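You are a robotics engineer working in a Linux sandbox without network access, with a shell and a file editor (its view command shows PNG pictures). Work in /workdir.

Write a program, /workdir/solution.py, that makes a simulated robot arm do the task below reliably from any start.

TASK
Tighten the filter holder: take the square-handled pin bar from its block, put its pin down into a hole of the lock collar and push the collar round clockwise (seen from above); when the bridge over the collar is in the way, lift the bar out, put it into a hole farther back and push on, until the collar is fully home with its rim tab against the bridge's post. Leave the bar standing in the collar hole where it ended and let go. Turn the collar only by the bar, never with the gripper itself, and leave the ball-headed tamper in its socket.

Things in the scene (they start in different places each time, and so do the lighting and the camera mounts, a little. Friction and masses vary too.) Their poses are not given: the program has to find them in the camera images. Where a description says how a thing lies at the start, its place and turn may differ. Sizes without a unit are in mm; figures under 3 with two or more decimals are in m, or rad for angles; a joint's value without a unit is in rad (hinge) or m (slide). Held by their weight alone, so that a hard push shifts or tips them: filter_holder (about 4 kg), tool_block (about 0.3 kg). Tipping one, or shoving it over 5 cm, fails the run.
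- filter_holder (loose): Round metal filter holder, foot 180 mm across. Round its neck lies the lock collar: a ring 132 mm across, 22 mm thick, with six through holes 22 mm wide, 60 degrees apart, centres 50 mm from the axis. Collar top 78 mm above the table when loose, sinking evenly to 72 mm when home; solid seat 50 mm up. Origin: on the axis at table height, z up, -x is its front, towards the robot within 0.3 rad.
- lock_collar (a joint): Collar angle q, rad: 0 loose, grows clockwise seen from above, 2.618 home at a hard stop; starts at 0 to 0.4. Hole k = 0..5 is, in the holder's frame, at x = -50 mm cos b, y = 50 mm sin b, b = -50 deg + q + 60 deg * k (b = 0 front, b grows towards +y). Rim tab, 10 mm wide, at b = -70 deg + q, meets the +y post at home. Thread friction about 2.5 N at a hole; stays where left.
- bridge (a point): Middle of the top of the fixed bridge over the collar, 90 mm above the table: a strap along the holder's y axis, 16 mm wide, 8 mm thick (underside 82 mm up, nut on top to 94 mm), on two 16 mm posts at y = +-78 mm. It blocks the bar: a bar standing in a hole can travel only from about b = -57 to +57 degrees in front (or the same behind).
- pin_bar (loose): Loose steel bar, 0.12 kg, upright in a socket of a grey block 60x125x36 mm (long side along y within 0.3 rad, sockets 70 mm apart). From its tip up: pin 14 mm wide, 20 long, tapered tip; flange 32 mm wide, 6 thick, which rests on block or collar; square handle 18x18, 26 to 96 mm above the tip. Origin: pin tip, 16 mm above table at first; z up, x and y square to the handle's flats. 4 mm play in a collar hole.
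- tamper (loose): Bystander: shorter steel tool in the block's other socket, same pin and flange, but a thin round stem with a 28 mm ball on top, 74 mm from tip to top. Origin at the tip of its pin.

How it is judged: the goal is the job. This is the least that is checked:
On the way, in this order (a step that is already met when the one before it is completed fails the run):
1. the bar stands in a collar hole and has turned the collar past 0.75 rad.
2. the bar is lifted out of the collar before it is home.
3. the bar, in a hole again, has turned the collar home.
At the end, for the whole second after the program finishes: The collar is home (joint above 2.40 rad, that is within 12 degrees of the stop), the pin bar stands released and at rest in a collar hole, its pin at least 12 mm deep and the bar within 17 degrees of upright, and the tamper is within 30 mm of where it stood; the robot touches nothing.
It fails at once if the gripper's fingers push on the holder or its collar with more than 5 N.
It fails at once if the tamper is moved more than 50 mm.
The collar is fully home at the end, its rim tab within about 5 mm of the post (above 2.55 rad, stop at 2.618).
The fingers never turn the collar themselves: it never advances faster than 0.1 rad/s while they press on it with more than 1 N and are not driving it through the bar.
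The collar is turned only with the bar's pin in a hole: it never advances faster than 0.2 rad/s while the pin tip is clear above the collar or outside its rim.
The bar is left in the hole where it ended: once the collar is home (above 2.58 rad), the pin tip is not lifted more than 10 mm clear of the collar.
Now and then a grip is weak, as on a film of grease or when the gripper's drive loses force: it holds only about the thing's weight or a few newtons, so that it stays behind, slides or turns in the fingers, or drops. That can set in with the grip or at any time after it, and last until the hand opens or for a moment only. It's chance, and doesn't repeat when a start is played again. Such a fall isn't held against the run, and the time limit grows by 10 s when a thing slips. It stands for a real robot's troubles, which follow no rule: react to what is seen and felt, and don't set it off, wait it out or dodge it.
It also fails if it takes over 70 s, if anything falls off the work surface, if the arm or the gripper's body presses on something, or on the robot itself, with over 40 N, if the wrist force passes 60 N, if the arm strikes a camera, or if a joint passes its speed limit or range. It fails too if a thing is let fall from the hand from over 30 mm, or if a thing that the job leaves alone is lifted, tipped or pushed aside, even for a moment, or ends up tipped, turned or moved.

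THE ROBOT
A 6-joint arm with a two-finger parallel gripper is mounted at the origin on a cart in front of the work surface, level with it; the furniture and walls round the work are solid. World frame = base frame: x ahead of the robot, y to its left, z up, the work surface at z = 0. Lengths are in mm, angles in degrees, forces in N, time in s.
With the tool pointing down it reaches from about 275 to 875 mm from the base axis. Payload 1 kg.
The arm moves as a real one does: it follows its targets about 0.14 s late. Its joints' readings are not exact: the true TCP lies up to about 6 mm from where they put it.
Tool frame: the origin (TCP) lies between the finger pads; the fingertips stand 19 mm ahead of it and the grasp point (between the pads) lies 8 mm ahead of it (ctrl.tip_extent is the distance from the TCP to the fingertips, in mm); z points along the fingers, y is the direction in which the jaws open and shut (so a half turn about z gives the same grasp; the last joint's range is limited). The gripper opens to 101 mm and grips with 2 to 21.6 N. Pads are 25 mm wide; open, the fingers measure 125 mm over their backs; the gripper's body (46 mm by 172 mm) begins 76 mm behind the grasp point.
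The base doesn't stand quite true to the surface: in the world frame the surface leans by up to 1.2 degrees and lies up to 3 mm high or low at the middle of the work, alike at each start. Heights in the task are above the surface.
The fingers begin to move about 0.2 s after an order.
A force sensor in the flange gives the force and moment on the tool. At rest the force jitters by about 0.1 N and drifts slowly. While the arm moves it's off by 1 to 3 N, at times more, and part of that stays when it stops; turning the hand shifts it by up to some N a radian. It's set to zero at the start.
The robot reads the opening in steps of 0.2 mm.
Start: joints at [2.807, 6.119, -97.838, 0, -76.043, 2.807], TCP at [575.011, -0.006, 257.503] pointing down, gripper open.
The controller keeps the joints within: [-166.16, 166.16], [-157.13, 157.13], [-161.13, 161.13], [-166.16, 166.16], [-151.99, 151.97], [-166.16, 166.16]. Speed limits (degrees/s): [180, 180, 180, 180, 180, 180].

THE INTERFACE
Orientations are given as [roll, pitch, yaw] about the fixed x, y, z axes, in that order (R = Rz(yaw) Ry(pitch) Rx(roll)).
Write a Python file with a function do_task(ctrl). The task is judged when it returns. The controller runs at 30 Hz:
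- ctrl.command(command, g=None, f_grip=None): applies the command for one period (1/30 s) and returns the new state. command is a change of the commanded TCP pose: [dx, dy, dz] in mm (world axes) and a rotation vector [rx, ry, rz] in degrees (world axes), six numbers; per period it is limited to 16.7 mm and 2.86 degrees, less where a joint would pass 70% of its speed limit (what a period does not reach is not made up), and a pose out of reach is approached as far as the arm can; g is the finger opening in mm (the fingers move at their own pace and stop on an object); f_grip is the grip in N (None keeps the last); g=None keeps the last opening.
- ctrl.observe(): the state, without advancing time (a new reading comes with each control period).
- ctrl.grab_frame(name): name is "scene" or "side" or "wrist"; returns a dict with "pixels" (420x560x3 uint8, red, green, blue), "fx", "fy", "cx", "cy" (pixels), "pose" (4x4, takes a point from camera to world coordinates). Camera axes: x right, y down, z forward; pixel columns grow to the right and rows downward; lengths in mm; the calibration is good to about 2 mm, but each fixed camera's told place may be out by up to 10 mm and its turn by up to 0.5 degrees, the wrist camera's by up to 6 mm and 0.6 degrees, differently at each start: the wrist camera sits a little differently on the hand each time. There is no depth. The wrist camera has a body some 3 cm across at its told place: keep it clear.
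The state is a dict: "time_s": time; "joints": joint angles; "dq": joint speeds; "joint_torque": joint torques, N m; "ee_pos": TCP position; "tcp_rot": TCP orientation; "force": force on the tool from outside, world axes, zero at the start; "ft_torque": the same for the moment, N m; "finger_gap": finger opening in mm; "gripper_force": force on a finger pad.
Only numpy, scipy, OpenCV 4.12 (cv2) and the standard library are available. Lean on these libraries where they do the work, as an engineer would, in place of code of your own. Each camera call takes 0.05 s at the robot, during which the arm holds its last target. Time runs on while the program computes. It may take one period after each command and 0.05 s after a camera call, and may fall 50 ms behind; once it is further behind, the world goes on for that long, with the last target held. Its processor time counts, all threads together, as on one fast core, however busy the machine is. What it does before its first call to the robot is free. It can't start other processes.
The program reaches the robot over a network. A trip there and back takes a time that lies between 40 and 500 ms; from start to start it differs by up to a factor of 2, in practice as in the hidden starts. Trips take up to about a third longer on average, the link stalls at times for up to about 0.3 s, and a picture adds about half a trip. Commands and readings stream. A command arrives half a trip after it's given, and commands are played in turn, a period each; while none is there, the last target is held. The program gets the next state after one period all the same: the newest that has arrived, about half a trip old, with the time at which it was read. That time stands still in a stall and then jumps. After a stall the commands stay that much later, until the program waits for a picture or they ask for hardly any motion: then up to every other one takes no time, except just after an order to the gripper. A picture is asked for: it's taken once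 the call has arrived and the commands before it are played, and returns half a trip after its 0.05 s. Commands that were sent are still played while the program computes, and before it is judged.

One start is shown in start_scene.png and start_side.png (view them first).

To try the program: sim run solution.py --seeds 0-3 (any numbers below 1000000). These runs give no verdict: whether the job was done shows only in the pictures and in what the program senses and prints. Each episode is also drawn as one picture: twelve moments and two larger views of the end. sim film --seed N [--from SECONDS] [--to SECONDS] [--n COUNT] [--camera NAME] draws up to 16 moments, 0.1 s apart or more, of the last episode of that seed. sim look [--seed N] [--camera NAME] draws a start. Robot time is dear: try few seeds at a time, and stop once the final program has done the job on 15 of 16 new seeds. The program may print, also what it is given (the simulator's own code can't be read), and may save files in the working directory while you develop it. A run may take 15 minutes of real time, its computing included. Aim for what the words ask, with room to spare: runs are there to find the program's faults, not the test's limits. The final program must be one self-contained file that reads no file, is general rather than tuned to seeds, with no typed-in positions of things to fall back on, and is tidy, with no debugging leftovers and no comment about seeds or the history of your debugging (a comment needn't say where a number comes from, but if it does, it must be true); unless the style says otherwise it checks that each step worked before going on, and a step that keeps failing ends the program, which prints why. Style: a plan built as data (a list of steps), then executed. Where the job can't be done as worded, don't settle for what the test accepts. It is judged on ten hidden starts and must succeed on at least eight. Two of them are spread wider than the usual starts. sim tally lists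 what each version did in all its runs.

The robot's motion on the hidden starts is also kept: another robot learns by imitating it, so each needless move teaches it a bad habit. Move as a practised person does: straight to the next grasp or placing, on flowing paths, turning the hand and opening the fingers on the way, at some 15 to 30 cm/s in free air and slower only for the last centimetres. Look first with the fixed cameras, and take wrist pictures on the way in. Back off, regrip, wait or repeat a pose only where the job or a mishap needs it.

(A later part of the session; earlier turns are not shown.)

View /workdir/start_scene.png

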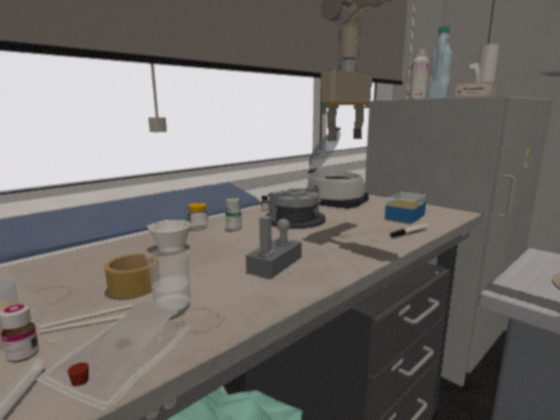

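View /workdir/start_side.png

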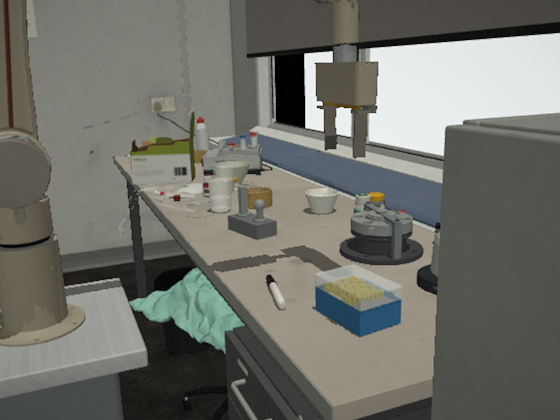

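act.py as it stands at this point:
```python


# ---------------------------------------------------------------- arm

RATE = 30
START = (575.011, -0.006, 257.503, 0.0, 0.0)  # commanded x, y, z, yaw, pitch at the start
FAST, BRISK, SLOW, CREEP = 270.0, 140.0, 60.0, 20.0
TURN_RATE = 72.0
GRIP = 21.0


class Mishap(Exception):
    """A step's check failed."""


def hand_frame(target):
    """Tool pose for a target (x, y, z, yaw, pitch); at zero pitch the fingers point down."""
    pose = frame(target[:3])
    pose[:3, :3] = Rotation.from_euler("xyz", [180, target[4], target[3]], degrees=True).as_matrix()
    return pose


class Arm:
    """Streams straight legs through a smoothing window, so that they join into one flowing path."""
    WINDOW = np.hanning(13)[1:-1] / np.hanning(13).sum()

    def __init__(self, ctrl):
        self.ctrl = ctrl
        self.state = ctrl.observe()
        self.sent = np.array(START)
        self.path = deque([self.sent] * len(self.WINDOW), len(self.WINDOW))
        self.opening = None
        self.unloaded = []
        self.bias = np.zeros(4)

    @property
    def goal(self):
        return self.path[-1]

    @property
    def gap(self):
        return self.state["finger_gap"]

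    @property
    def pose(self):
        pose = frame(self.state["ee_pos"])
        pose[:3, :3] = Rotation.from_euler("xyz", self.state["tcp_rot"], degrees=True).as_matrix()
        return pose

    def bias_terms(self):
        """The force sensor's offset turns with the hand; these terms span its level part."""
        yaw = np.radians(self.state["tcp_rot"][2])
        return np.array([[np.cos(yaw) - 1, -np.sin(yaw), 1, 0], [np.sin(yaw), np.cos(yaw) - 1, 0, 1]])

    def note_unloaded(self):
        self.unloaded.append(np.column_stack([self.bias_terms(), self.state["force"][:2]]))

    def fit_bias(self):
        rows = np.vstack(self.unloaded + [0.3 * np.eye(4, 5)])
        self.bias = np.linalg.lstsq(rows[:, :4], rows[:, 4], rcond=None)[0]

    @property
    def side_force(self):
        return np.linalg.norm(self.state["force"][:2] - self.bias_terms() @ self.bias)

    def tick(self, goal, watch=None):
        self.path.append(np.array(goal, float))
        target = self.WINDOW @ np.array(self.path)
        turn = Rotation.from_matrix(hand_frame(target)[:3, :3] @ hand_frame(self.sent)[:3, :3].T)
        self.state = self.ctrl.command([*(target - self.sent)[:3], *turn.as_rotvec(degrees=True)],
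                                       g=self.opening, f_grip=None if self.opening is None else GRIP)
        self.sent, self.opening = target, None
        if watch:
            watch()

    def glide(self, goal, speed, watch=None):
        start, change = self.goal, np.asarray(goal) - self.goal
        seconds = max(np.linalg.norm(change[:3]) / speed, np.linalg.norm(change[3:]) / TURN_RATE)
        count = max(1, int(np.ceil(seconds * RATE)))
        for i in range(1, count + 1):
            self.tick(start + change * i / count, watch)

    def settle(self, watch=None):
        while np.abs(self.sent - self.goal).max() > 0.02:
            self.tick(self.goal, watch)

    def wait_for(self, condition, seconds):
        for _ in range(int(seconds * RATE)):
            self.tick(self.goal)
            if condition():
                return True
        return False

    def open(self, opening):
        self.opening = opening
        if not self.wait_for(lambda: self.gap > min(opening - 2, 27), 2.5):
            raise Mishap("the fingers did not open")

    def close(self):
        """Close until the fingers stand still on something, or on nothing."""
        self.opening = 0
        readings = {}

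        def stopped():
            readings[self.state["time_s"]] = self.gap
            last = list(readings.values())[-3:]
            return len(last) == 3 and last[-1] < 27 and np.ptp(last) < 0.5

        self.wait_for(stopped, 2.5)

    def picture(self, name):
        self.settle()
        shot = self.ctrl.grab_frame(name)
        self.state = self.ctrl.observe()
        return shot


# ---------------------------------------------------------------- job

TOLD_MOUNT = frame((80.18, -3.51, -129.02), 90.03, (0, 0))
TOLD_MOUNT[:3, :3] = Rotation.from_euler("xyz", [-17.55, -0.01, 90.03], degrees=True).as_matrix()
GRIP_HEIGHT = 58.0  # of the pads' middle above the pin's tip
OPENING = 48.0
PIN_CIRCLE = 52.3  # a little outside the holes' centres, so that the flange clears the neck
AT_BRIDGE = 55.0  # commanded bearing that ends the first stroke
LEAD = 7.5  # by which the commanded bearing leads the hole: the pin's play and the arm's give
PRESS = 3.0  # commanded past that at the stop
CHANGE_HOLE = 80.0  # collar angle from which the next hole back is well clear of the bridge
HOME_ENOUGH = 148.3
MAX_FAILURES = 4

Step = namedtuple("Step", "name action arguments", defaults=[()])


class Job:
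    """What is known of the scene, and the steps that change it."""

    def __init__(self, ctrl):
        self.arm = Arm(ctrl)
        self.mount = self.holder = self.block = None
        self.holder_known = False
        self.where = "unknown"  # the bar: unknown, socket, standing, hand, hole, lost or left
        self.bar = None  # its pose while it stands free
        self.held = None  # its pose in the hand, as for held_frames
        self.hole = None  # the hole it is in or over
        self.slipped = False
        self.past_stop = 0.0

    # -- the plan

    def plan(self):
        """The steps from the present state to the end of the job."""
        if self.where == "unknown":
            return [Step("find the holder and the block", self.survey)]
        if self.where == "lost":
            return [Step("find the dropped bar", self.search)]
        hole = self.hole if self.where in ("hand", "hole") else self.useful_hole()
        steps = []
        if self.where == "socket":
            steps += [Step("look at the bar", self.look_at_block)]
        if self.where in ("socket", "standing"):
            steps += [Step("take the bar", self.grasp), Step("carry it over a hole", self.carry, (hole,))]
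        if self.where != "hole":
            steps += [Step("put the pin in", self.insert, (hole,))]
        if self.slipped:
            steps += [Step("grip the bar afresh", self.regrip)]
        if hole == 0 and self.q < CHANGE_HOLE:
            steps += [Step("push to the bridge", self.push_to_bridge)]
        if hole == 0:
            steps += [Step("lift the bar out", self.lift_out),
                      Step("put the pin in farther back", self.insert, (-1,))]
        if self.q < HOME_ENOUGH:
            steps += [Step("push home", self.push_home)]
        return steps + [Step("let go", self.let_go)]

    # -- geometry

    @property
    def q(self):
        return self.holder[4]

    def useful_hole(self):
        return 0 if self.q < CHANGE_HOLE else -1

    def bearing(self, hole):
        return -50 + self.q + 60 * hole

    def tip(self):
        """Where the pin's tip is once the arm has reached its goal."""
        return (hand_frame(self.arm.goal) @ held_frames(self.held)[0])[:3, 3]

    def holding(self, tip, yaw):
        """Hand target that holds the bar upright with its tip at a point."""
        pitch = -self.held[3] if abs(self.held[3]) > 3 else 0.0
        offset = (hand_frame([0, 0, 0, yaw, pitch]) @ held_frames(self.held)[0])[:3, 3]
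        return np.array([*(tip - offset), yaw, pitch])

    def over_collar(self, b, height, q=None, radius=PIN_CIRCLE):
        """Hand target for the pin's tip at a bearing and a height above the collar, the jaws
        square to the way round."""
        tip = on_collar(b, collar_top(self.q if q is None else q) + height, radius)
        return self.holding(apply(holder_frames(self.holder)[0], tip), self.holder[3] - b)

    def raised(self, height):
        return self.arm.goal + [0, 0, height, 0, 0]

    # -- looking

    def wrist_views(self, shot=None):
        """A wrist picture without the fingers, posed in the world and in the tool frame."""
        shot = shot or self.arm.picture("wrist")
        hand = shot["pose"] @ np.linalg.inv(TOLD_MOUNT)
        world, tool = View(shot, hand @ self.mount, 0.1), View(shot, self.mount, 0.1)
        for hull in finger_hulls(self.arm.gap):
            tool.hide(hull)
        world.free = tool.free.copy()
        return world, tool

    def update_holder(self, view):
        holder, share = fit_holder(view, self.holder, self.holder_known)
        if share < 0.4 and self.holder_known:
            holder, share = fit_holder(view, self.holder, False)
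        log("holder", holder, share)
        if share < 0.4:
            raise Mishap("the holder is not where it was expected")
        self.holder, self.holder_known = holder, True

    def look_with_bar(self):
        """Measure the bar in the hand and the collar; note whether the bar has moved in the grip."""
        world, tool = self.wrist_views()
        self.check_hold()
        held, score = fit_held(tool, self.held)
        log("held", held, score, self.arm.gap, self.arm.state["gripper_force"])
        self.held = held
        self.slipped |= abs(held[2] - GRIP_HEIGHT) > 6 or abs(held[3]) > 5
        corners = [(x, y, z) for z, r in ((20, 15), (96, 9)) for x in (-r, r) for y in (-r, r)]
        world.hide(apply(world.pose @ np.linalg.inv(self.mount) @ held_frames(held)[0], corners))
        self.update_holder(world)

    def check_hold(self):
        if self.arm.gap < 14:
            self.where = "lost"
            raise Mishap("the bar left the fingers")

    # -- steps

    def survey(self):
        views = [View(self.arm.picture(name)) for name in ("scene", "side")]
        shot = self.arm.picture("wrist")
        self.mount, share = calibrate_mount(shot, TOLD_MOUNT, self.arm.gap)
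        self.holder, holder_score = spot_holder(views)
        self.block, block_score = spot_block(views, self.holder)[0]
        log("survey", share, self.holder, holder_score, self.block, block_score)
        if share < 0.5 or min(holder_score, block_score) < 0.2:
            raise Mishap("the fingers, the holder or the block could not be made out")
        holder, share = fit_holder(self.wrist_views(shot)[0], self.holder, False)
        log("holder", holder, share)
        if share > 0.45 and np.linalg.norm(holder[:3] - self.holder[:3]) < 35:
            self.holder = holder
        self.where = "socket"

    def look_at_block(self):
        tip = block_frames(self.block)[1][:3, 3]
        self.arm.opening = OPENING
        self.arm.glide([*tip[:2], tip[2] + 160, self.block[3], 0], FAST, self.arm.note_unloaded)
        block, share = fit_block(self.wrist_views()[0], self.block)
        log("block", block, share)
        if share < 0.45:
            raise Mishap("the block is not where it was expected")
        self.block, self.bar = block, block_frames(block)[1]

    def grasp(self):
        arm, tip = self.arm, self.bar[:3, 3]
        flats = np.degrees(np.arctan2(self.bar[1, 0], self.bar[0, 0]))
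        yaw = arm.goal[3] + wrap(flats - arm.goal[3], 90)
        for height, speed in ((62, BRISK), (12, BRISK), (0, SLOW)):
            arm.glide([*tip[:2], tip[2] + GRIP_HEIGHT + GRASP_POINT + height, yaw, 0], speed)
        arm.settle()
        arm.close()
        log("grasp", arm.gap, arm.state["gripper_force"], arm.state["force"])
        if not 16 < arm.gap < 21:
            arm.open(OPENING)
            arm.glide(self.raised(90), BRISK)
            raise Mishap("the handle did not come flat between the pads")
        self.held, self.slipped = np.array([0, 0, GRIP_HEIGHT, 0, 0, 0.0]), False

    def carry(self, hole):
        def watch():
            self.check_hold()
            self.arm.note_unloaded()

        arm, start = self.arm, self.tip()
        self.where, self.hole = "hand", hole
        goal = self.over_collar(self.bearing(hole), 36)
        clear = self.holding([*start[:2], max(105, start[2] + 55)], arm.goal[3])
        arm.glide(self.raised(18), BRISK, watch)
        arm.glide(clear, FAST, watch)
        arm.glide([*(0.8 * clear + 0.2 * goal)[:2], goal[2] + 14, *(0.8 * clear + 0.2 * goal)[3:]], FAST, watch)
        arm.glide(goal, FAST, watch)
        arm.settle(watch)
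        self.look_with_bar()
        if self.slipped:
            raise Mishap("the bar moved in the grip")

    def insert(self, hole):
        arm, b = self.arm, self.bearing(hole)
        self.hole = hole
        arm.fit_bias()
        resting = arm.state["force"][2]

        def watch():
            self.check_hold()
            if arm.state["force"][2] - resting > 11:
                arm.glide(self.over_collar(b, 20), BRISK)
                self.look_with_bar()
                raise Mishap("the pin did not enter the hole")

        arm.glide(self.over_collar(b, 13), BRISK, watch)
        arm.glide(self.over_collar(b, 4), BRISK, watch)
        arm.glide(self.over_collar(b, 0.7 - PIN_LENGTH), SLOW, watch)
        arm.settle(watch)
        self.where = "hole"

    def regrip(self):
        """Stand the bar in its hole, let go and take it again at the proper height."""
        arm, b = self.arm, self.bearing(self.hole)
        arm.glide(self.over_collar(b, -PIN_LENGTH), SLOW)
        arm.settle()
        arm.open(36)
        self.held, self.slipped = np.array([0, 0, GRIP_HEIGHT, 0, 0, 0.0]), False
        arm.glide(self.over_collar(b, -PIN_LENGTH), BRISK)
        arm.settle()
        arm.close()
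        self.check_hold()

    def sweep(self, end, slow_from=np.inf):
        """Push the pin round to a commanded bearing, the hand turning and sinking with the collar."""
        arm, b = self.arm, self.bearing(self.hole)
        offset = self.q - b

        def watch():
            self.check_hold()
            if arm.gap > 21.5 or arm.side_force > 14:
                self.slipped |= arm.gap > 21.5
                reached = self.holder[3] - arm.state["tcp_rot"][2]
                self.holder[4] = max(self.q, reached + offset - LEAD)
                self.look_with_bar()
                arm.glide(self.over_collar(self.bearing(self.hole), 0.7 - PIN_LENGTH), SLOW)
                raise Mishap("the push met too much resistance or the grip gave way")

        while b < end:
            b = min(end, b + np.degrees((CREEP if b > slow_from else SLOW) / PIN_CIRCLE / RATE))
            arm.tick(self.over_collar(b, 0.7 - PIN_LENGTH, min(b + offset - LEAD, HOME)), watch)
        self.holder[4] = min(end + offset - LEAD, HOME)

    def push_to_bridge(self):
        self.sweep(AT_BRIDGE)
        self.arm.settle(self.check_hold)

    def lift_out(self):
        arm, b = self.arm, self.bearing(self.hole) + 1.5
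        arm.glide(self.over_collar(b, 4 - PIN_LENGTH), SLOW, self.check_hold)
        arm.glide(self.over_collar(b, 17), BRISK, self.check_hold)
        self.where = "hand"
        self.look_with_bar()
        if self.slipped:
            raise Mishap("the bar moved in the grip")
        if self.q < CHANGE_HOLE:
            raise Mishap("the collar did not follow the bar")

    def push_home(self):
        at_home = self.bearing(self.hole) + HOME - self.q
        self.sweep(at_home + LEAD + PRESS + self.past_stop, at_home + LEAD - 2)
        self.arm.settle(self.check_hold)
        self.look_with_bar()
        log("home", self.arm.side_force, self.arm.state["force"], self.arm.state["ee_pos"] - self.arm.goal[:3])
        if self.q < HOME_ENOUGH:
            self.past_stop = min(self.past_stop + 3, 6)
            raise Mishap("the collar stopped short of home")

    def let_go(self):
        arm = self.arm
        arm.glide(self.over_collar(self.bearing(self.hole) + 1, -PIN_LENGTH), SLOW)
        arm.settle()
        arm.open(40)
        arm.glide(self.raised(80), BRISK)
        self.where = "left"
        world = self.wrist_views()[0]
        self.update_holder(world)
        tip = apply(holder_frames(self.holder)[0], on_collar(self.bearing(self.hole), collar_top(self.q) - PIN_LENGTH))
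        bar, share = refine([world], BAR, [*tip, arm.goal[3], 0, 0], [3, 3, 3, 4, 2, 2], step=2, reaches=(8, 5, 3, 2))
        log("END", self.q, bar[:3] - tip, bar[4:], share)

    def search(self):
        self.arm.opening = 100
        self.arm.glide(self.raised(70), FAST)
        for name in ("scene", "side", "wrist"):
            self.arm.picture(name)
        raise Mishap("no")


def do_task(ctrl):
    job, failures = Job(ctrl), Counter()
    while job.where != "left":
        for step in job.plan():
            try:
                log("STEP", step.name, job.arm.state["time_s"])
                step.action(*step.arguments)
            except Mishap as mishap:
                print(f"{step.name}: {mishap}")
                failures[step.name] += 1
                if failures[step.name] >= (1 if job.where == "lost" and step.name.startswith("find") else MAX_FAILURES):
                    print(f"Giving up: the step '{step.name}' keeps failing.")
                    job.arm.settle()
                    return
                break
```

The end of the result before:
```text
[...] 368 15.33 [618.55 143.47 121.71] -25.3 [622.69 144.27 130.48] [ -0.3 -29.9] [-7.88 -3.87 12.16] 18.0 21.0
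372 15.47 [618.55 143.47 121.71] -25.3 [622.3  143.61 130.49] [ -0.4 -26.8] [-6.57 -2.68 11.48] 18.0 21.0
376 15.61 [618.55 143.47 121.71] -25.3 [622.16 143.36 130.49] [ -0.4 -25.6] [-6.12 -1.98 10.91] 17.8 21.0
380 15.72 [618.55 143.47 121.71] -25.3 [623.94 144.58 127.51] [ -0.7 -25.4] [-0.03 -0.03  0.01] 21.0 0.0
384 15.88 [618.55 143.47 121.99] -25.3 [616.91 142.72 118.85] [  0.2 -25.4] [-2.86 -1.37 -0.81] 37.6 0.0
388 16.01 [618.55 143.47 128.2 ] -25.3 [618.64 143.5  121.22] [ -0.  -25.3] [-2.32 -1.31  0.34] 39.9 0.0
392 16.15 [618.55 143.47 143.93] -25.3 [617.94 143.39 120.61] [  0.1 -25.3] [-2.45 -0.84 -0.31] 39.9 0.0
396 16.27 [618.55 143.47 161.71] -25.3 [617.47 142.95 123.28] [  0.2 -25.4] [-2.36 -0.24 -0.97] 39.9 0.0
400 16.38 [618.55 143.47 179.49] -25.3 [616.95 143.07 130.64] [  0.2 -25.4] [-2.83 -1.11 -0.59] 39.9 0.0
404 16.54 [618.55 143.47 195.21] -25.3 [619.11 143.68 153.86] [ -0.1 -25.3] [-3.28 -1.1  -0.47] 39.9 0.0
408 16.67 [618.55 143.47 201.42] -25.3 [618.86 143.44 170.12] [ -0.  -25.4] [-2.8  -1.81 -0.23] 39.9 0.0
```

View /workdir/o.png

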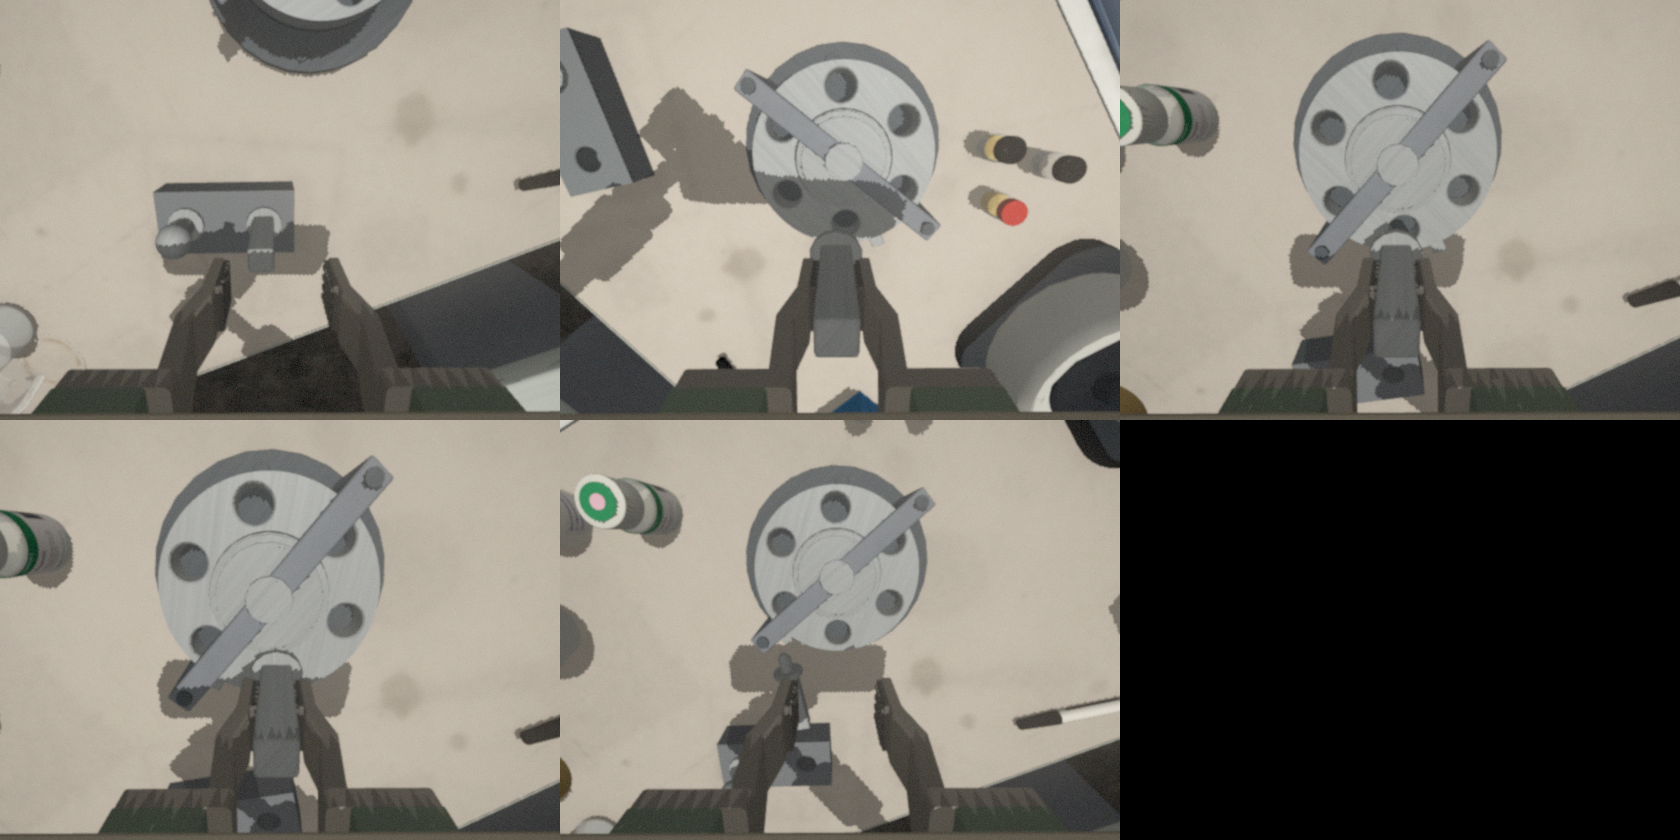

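```bash
cd /workdir; python3 - <<'E'
s=open('act.py').read()
s=s.replace('''PIN_CIRCLE = 52.3  # a little outside the holes' centres, so that the flange clears the neck
''','''# The flange only clears the holder's neck with the pin in the outer half of its hole.
ENTRY_CIRCLE, SEATING_CIRCLE, PIN_CIRCLE = 51.5, 55.5, 53.0
SEATED = 0.7 - PIN_LENGTH  # the tip's height above the collar with the flange just clear of it
''')
s=s.replace("0.7 - PIN_LENGTH)","SEATED)").replace("b, 0.7 - PIN_LENGTH,","b, SEATED,")
s=s.replace('''        resting = arm.state["force"][2]
''','''        self.resting = arm.state["force"][2]
''').replace('arm.state["force"][2] - resting > 11','arm.state["force"][2] - self.resting > 13')
s=s.replace('''        arm.glide(self.over_collar(b, 13), BRISK, watch)
        arm.glide(self.over_collar(b, 4), BRISK, watch)
        arm.glide(self.over_collar(b, SEATED), SLOW, watch)
        arm.settle(watch)
        self.where = "hole"
''','''        arm.glide(self.over_collar(b, 13, radius=ENTRY_CIRCLE), BRISK, watch)
        arm.glide(self.over_collar(b, -2, radius=ENTRY_CIRCLE), 1.5 * SLOW, watch)
        self.seat(watch)
        self.where = "hole"

    def seat(self, watch=None):
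        """Lower the pin along the outer wall of its hole, so that the flange passes the neck."""
        b, radius = self.bearing(self.hole), SEATING_CIRCLE + self.outwards
        self.arm.glide(self.over_collar(b, -7, radius=radius), SLOW, watch)
        self.arm.glide(self.over_collar(b, SEATED, radius=radius), SLOW, watch)
        self.arm.settle(watch)

    def reseat(self):
        self.outwards = min(self.outwards + 1.5, 4.5)
        self.arm.glide(self.over_collar(self.bearing(self.hole), -4), SLOW)
        self.seat()

    def depth(self):
        """Of the pin in the collar, by the arm's own reading."""
        tip = apply(np.linalg.inv(holder_frames(self.holder)[1]), (self.arm.pose @ held_frames(self.held)[0])[:3, 3])
        return -tip[2]
''')
s=s.replace("self.past_stop = 0.0","self.past_stop = self.outwards = self.resting = 0.0")
s=s.replace('''        log("home", ''','''        log("home", self.depth(), ''')
s=s.replace('''            raise Mishap("the collar stopped short of home")
''','''            raise Mishap("the collar stopped short of home")
        if self.depth() < PIN_LENGTH - 4:
            self.reseat()
''')
s=s.replace("[3, 3, 3, 4, 2, 2], step=2, reaches=(8, 5, 3, 2)","[3, 3, 1, 4, 2, 2], step=2, reaches=(8, 5, 3, 2)")
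open('act.py','w').write(s)
E
cat vis.py act.py wrap.py > run.py; sim run run.py --seeds 1,4-14 > out.txt; grep -vE "STEP|drawn|holder \[" out.txt
```

```text
seed 1: ran (18.72 s, 1.18 s of it while the program computed)
  peaks (forces smoothed over 0.04 s; joint_speed as a share of its limit): {'wrist_N': 6.13, 'joint_speed': 0.5}
  printed:
    survey 0.85 [675.03 114.03  -0.    20.    12.     0.     0.  ] 0.4 [506.57 269.69  -0.   -25.    -1.     0.     0.     0.  ] 0.47
    block [497.6  277.89  -1.24 -23.3   -1.    -0.32  -0.99   0.02] 0.81
    grasp 17.82 20.98 [-2.56 -0.8   0.44]
    held [ 0.3  -0.12 59.97  0.    0.58  0.16] 0.81 17.82 20.98
    held [-0.13 -0.2  60.1   0.56 -0.17  0.26] 0.7 17.82 20.98
    held [-0.27 -0.12 60.8  -0.09  0.43  0.06] 0.65 17.82 21.0
    home 22.03 4.29 [-4.41 -5.1  -1.08] [-1.82 -3.89 -1.68]
    END 150.11 [-1.03  3.41 -0.58] [-0.18  0.54] 0.71
    d/r69423_418.pkl
seed 4: ran (9.22 s, 0.61 s of it while the program computed)
  peaks (forces smoothed over 0.04 s; joint_speed as a share of its limit): {'wrist_N': 1.48, 'joint_speed': 0.22}
  printed:
    survey 0.96 [701.22  32.7    0.   -20.    12.     0.     0.  ] 0.38 [519.94 325.63  -0.   -10.    -1.     0.     0.     0.  ] 0.47
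    block [516.37 326.25  -2.62 -10.9   -1.    -1.29  -0.84   0.16] 0.8
    grasp 17.82 20.97 [-0.27  1.7   0.55]
    carry it over a hole: the bar left the fingers
    find the dropped bar: no
    Giving up: the step 'find the dropped bar' keeps failing.
    d/r70450_148.pkl
seed 5: ran (19.35 s, 1.12 s of it while the program computed)
  peaks (forces smoothed over 0.04 s; joint_speed as a share of its limit): {'wrist_N': 5.89, 'joint_speed': 0.42}
  printed:
    survey 0.98 [674.68 200.59   0.   -10.    12.     0.     0.  ] 0.48 [505.7  425.76   0.   -25.     1.     0.     0.     0.  ] 0.48
    block [505.4  416.76  -3.05 -23.88   1.    -4.09  -1.     0.48] 0.71
    grasp 17.98 20.99 [ 2.13 -0.22  0.54]
    held [-0.56 -0.03 59.61  0.34  0.3   0.05] 0.89 17.98 20.99
    held [-0.71 -0.09 60.5  -0.43 -0.18  0.07] 0.81 17.98 20.99
    held [-1.47 -0.13 61.21 -0.14 -1.43  0.3 ] 0.67 17.98 21.02
    home 22.59 5.13 [ 1.57 -5.16 -1.29] [-2.47 -3.94 -2.33]
    END 150.02 [ 1.75  1.62 -1.02] [-1.27 -1.44] 0.76
    d/r76079_435.pkl
seed 6: ran (19.04 s, 1.12 s of it while the program computed)
  peaks (forces smoothed over 0.04 s; joint_speed as a share of its limit): {'wrist_N': 6.4, 'joint_speed': 0.41}
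  printed:
    survey 0.96 [584.08  13.48   0.     0.    12.     0.     0.  ] 0.34 [651.36 266.01   0.   -15.     1.     0.     0.     0.  ] 0.37
    block [643.34 259.66  -0.67 -18.36   1.     9.34  -0.78   0.03] 0.81
    grasp 17.82 20.97 [ 0.34 -0.24 -0.07]
    held [ 0.1  -0.17 59.39  0.13 -0.46  0.24] 0.73 17.82 20.96
    held [-0.43 -0.23 59.87  0.39 -1.59  0.63] 0.86 17.82 20.96
    held [-0.92 -0.08 60.46  0.22 -1.77  0.65] 0.7 17.98 20.99
    home 21.6 5.67 [ 1.39 -9.2  -2.19] [-2.33 -2.8  -1.58]
    END 150.09 [-0.84  2.57 -0.47] [-0.29  0.63] 0.84
    d/r28006_425.pkl
seed 7: ran (19.11 s, 1.16 s of it while the program computed)
  peaks (forces smoothed over 0.04 s; joint_speed as a share of its limit): {'wrist_N': 5.71, 'joint_speed': 0.42}
  printed:
    survey 0.89 [548.09 217.62   0.   -10.    12.     0.     0.  ] 0.45 [371.94 250.86   0.    10.    -1.     0.     0.     0.  ] 0.43
    block [376.27 249.83  -4.03   8.89  -1.    -8.36  -0.53   0.7 ] 0.74
    grasp 17.98 20.96 [-0.17  0.2   0.74]
    held [ 0.25 -0.   58.28  0.93  0.4  -0.03] 0.78 17.98 20.96
    held [ 0.26 -0.02 58.56  0.45  0.67 -0.  ] 0.63 17.98 20.96
    held [-0.09  0.   58.78  0.42  1.15 -0.03] 0.59 17.98 20.96
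    home 21.85 8.75 [-2.23 -7.15 -0.63] [-2.72 -3.29 -2.25]
    END 150.04 [ 1.65  0.53 -1.29] [-1.66 -0.99] 0.78
    d/r84877_400.pkl
seed 8: ran (19.47 s, 1.21 s of it while the program computed)
  peaks (forces smoothed over 0.04 s; joint_speed as a share of its limit): {'wrist_N': 6.24, 'joint_speed': 0.54}
  printed:
    survey 0.96 [635.89   7.24   0.    10.    12.     0.     0.  ] 0.4 [503.59 205.16   0.   -25.     1.     0.     0.     0.  ] 0.46
    block [492.17 212.88  -1.79 -26.64   1.    -6.41  -0.64   0.37] 0.77
    grasp 17.82 21.0 [-2.47  3.21  0.44]
    held [-0.02 -0.16 58.44  0.36  0.03  0.16] 0.82 17.82 20.99
    held [-0.14 -0.11 59.24 -0.13  0.93  0.11] 0.78 17.82 21.0
    held [-0.8  -0.14 60.08 -0.31  0.03  0.33] 0.63 17.98 21.01
    home 21.44 4.32 [-2.97  0.03 -1.13] [-1.48 -4.41 -1.03]
    END 150.05 [-1.34  3.8  -1.07] [ 0.13 -0.48] 0.91
    d/r56566_412.pkl
seed 9: ran (19.76 s, 1.18 s of it while the program computed)
  peaks (forces smoothed over 0.04 s; joint_speed as a share of its limit): {'wrist_N': 6.01, 'joint_speed': 0.43}
  printed:
    survey 0.96 [637.21   1.63   0.    10.    12.     0.     0.  ] 0.45 [487.88 394.59  -0.    15.     1.     0.     0.     0.  ] 0.4
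    block [497.84 390.52  -2.61  17.05   1.    -4.78  -1.04   0.56] 0.74
    grasp 18.81 20.98 [0.18 0.68 0.01]
    held [-0.06 -0.09 58.22  0.25 -1.78  0.25] 0.75 18.81 20.98
    held [-0.82 -0.01 59.73  0.21 -3.16  0.27] 0.81 18.81 20.98
    held [-1.42  0.01 60.52  0.18 -4.34  0.3 ] 0.65 18.81 21.03
    home 21.35 3.0 [-2.28 -6.61 -1.54] [-1.64 -3.82 -1.04]
    END 150.1 [-3.14  2.64 -0.74] [0.45 3.05] 0.7
    d/r907_450.pkl
seed 10: ran (19.23 s, 1.14 s of it while the program computed)
  peaks (forces smoothed over 0.04 s; joint_speed as a share of its limit): {'wrist_N': 6.05, 'joint_speed': 0.42}
  printed:
    survey 0.95 [673.79  63.19   0.   -10.    12.     0.     0.  ] 0.34 [617.69 319.58   0.     0.    -1.     0.     0.     0.  ] 0.42
    block [620.3  315.77  -1.33  -0.58  -1.    -5.12  -0.5    0.23] 0.81
    grasp 17.98 20.97 [-0.39  0.09  0.44]
    held [-0.41 -0.08 59.34  0.47  0.21  0.15] 0.8 17.98 20.96
    held [-0.12 -0.06 59.53 -0.18  0.02  0.1 ] 0.66 17.98 20.96
    held [-0.38 -0.05 59.42  0.04 -0.18  0.02] 0.48 17.98 20.99
    home 21.85 3.58 [-0.13 -1.88 -1.3 ] [-2.97 -3.86 -2.48]
    END 150.06 [-0.09  3.77 -1.04] [ 0.25 -0.61] 0.83
    d/r79672_411.pkl
seed 11: ran (19.81 s, 1.27 s of it while the program computed)
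  peaks (forces smoothed over 0.04 s; joint_speed as a share of its limit): {'wrist_N': 7.72, 'joint_speed': 0.42}
  printed:
    survey 0.96 [644.76  56.13   0.   -20.    12.     0.     0.  ] 0.36 [495.03 302.18  -0.   -10.    -1.     0.     0.     0.  ] 0.35
    block [492.82 303.09  -2.81  -4.84  -1.    -3.19  -0.63   0.1 ] 0.81
    grasp 17.98 20.98 [-0.31 -0.1   0.62]
    held [ 0.28 -0.05 58.8   0.02  0.52  0.27] 0.8 17.98 20.98
    held [ 0.05  0.14 59.07 -0.12  1.25 -0.04] 0.82 17.98 20.98
    held [-0.53  0.08 59.48 -0.1   0.36  0.27] 0.68 17.98 20.98
    home 22.41 1.7 [-4.36 -0.18 -0.92] [-3.19 -2.81 -2.77]
    push home: the collar stopped short of home
    held [-0.64  0.17 59.86 -0.92 -0.86  0.35] 0.76 17.98 21.04
    home 20.63 5.8 [-8.26 -2.39  0.11] [-4.94 -2.46 -0.89]
    END 149.91 [ 1.08  2.58 -1.09] [-0.41  0.48] 0.73
    d/r46862_440.pkl
seed 12: ran (20.32 s, 1.12 s of it while the program computed)
  peaks (forces smoothed over 0.04 s; joint_speed as a share of its limit): {'wrist_N': 6.13, 'joint_speed': 0.42}
  printed:
    survey 0.96 [615.32 100.12   0.   -10.    12.     0.     0.  ] 0.43 [378.5  427.09  -0.    10.    -1.     0.     0.     0.  ] 0.52
    block [386.94 421.85  -3.91   8.44  -1.     0.81  -0.93  -0.02] 0.83
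    grasp 17.98 20.93 [-0.05  0.01  0.24]
    held [-0.11  0.03 59.39  0.24 -0.1  -0.06] 0.87 17.98 20.93
    held [ 0.04  0.1  59.58 -0.24  0.27 -0.36] 0.76 17.98 20.93
    held [-0.41  0.08 59.93 -0.08  0.43 -0.56] 0.56 17.98 20.97
    home 22.38 1.5 [-1.66 -2.75 -0.71] [-3.33 -4.17 -2.58]
    END 150.01 [-1.14  2.88 -0.99] [-0.04  0.3 ] 0.82
    d/r7134_437.pkl
seed 13: ran (21.96 s, 1.33 s of it while the program computed)
  peaks (forces smoothed over 0.04 s; joint_speed as a share of its limit): {'wrist_N': 7.87, 'joint_speed': 0.41}
  printed:
    survey 0.95 [634.42 113.07   0.   -10.    12.     0.     0.  ] 0.47 [473.84 419.14  -0.    10.    -1.     0.     0.     0.  ] 0.5
    block [473.9  423.82  -3.64   9.24  -1.     4.19  -0.79   0.17] 0.82
    grasp 18.48 20.97 [-0.01 -0.28  0.57]
    held [-0.06  0.07 57.96  1.12  1.8  -0.09] 0.68 18.48 20.97
    held [-0.32 -0.08 58.7   0.36  1.93  0.19] 0.55 18.48 20.97
    held [-0.48  0.1  59.02 -0.4   1.46 -0.01] 0.45 18.32 20.95
    home 21.65 0.5 [ 0.61  0.91 -0.58] [-2.47 -2.97 -1.7 ]
    push home: the collar stopped short of home
    held [-0.53  0.31 59.05 -1.7   1.41 -0.41] 0.46 17.98 21.01
    home 21.16 5.4 [-2.63 -3.32 -0.54] [-4.43 -3.64 -1.72]
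    END 149.89 [-1.71  0.26 -0.19] [-1.09  0.57] 0.74
    d/r93538_461.pkl
seed 14: ran (19.54 s, 1.15 s of it while the program computed)
  peaks (forces smoothed over 0.04 s; joint_speed as a share of its limit): {'wrist_N': 6.28, 'joint_speed': 0.44}
  printed:
    survey 0.95 [696.29 120.33   0.    10.    12.     0.     0.  ] 0.38 [501.02 385.18  -0.   -10.    -1.     0.     0.     0.  ] 0.43
    block [502.18 380.49  -2.39  -9.89  -1.    -9.17  -0.82   0.27] 0.73
    grasp 17.98 20.99 [ 0.12 -0.12  0.03]
    held [-0.17 -0.09 58.86  0.94  0.25  0.06] 0.75 17.98 20.99
    held [-0.59 -0.14 59.27  0.12 -0.06  0.09] 0.81 17.98 20.99
    held [-1.01 -0.2  59.63  0.08 -1.44  0.23] 0.54 17.98 21.01
    home 21.58 3.36 [-0.34 -2.64 -2.26] [-1.58 -4.58 -1.66]
    END 150.02 [-2.66  3.38 -1.15] [0.59 0.28] 0.84
    d/r72712_429.pkl
12 run
```

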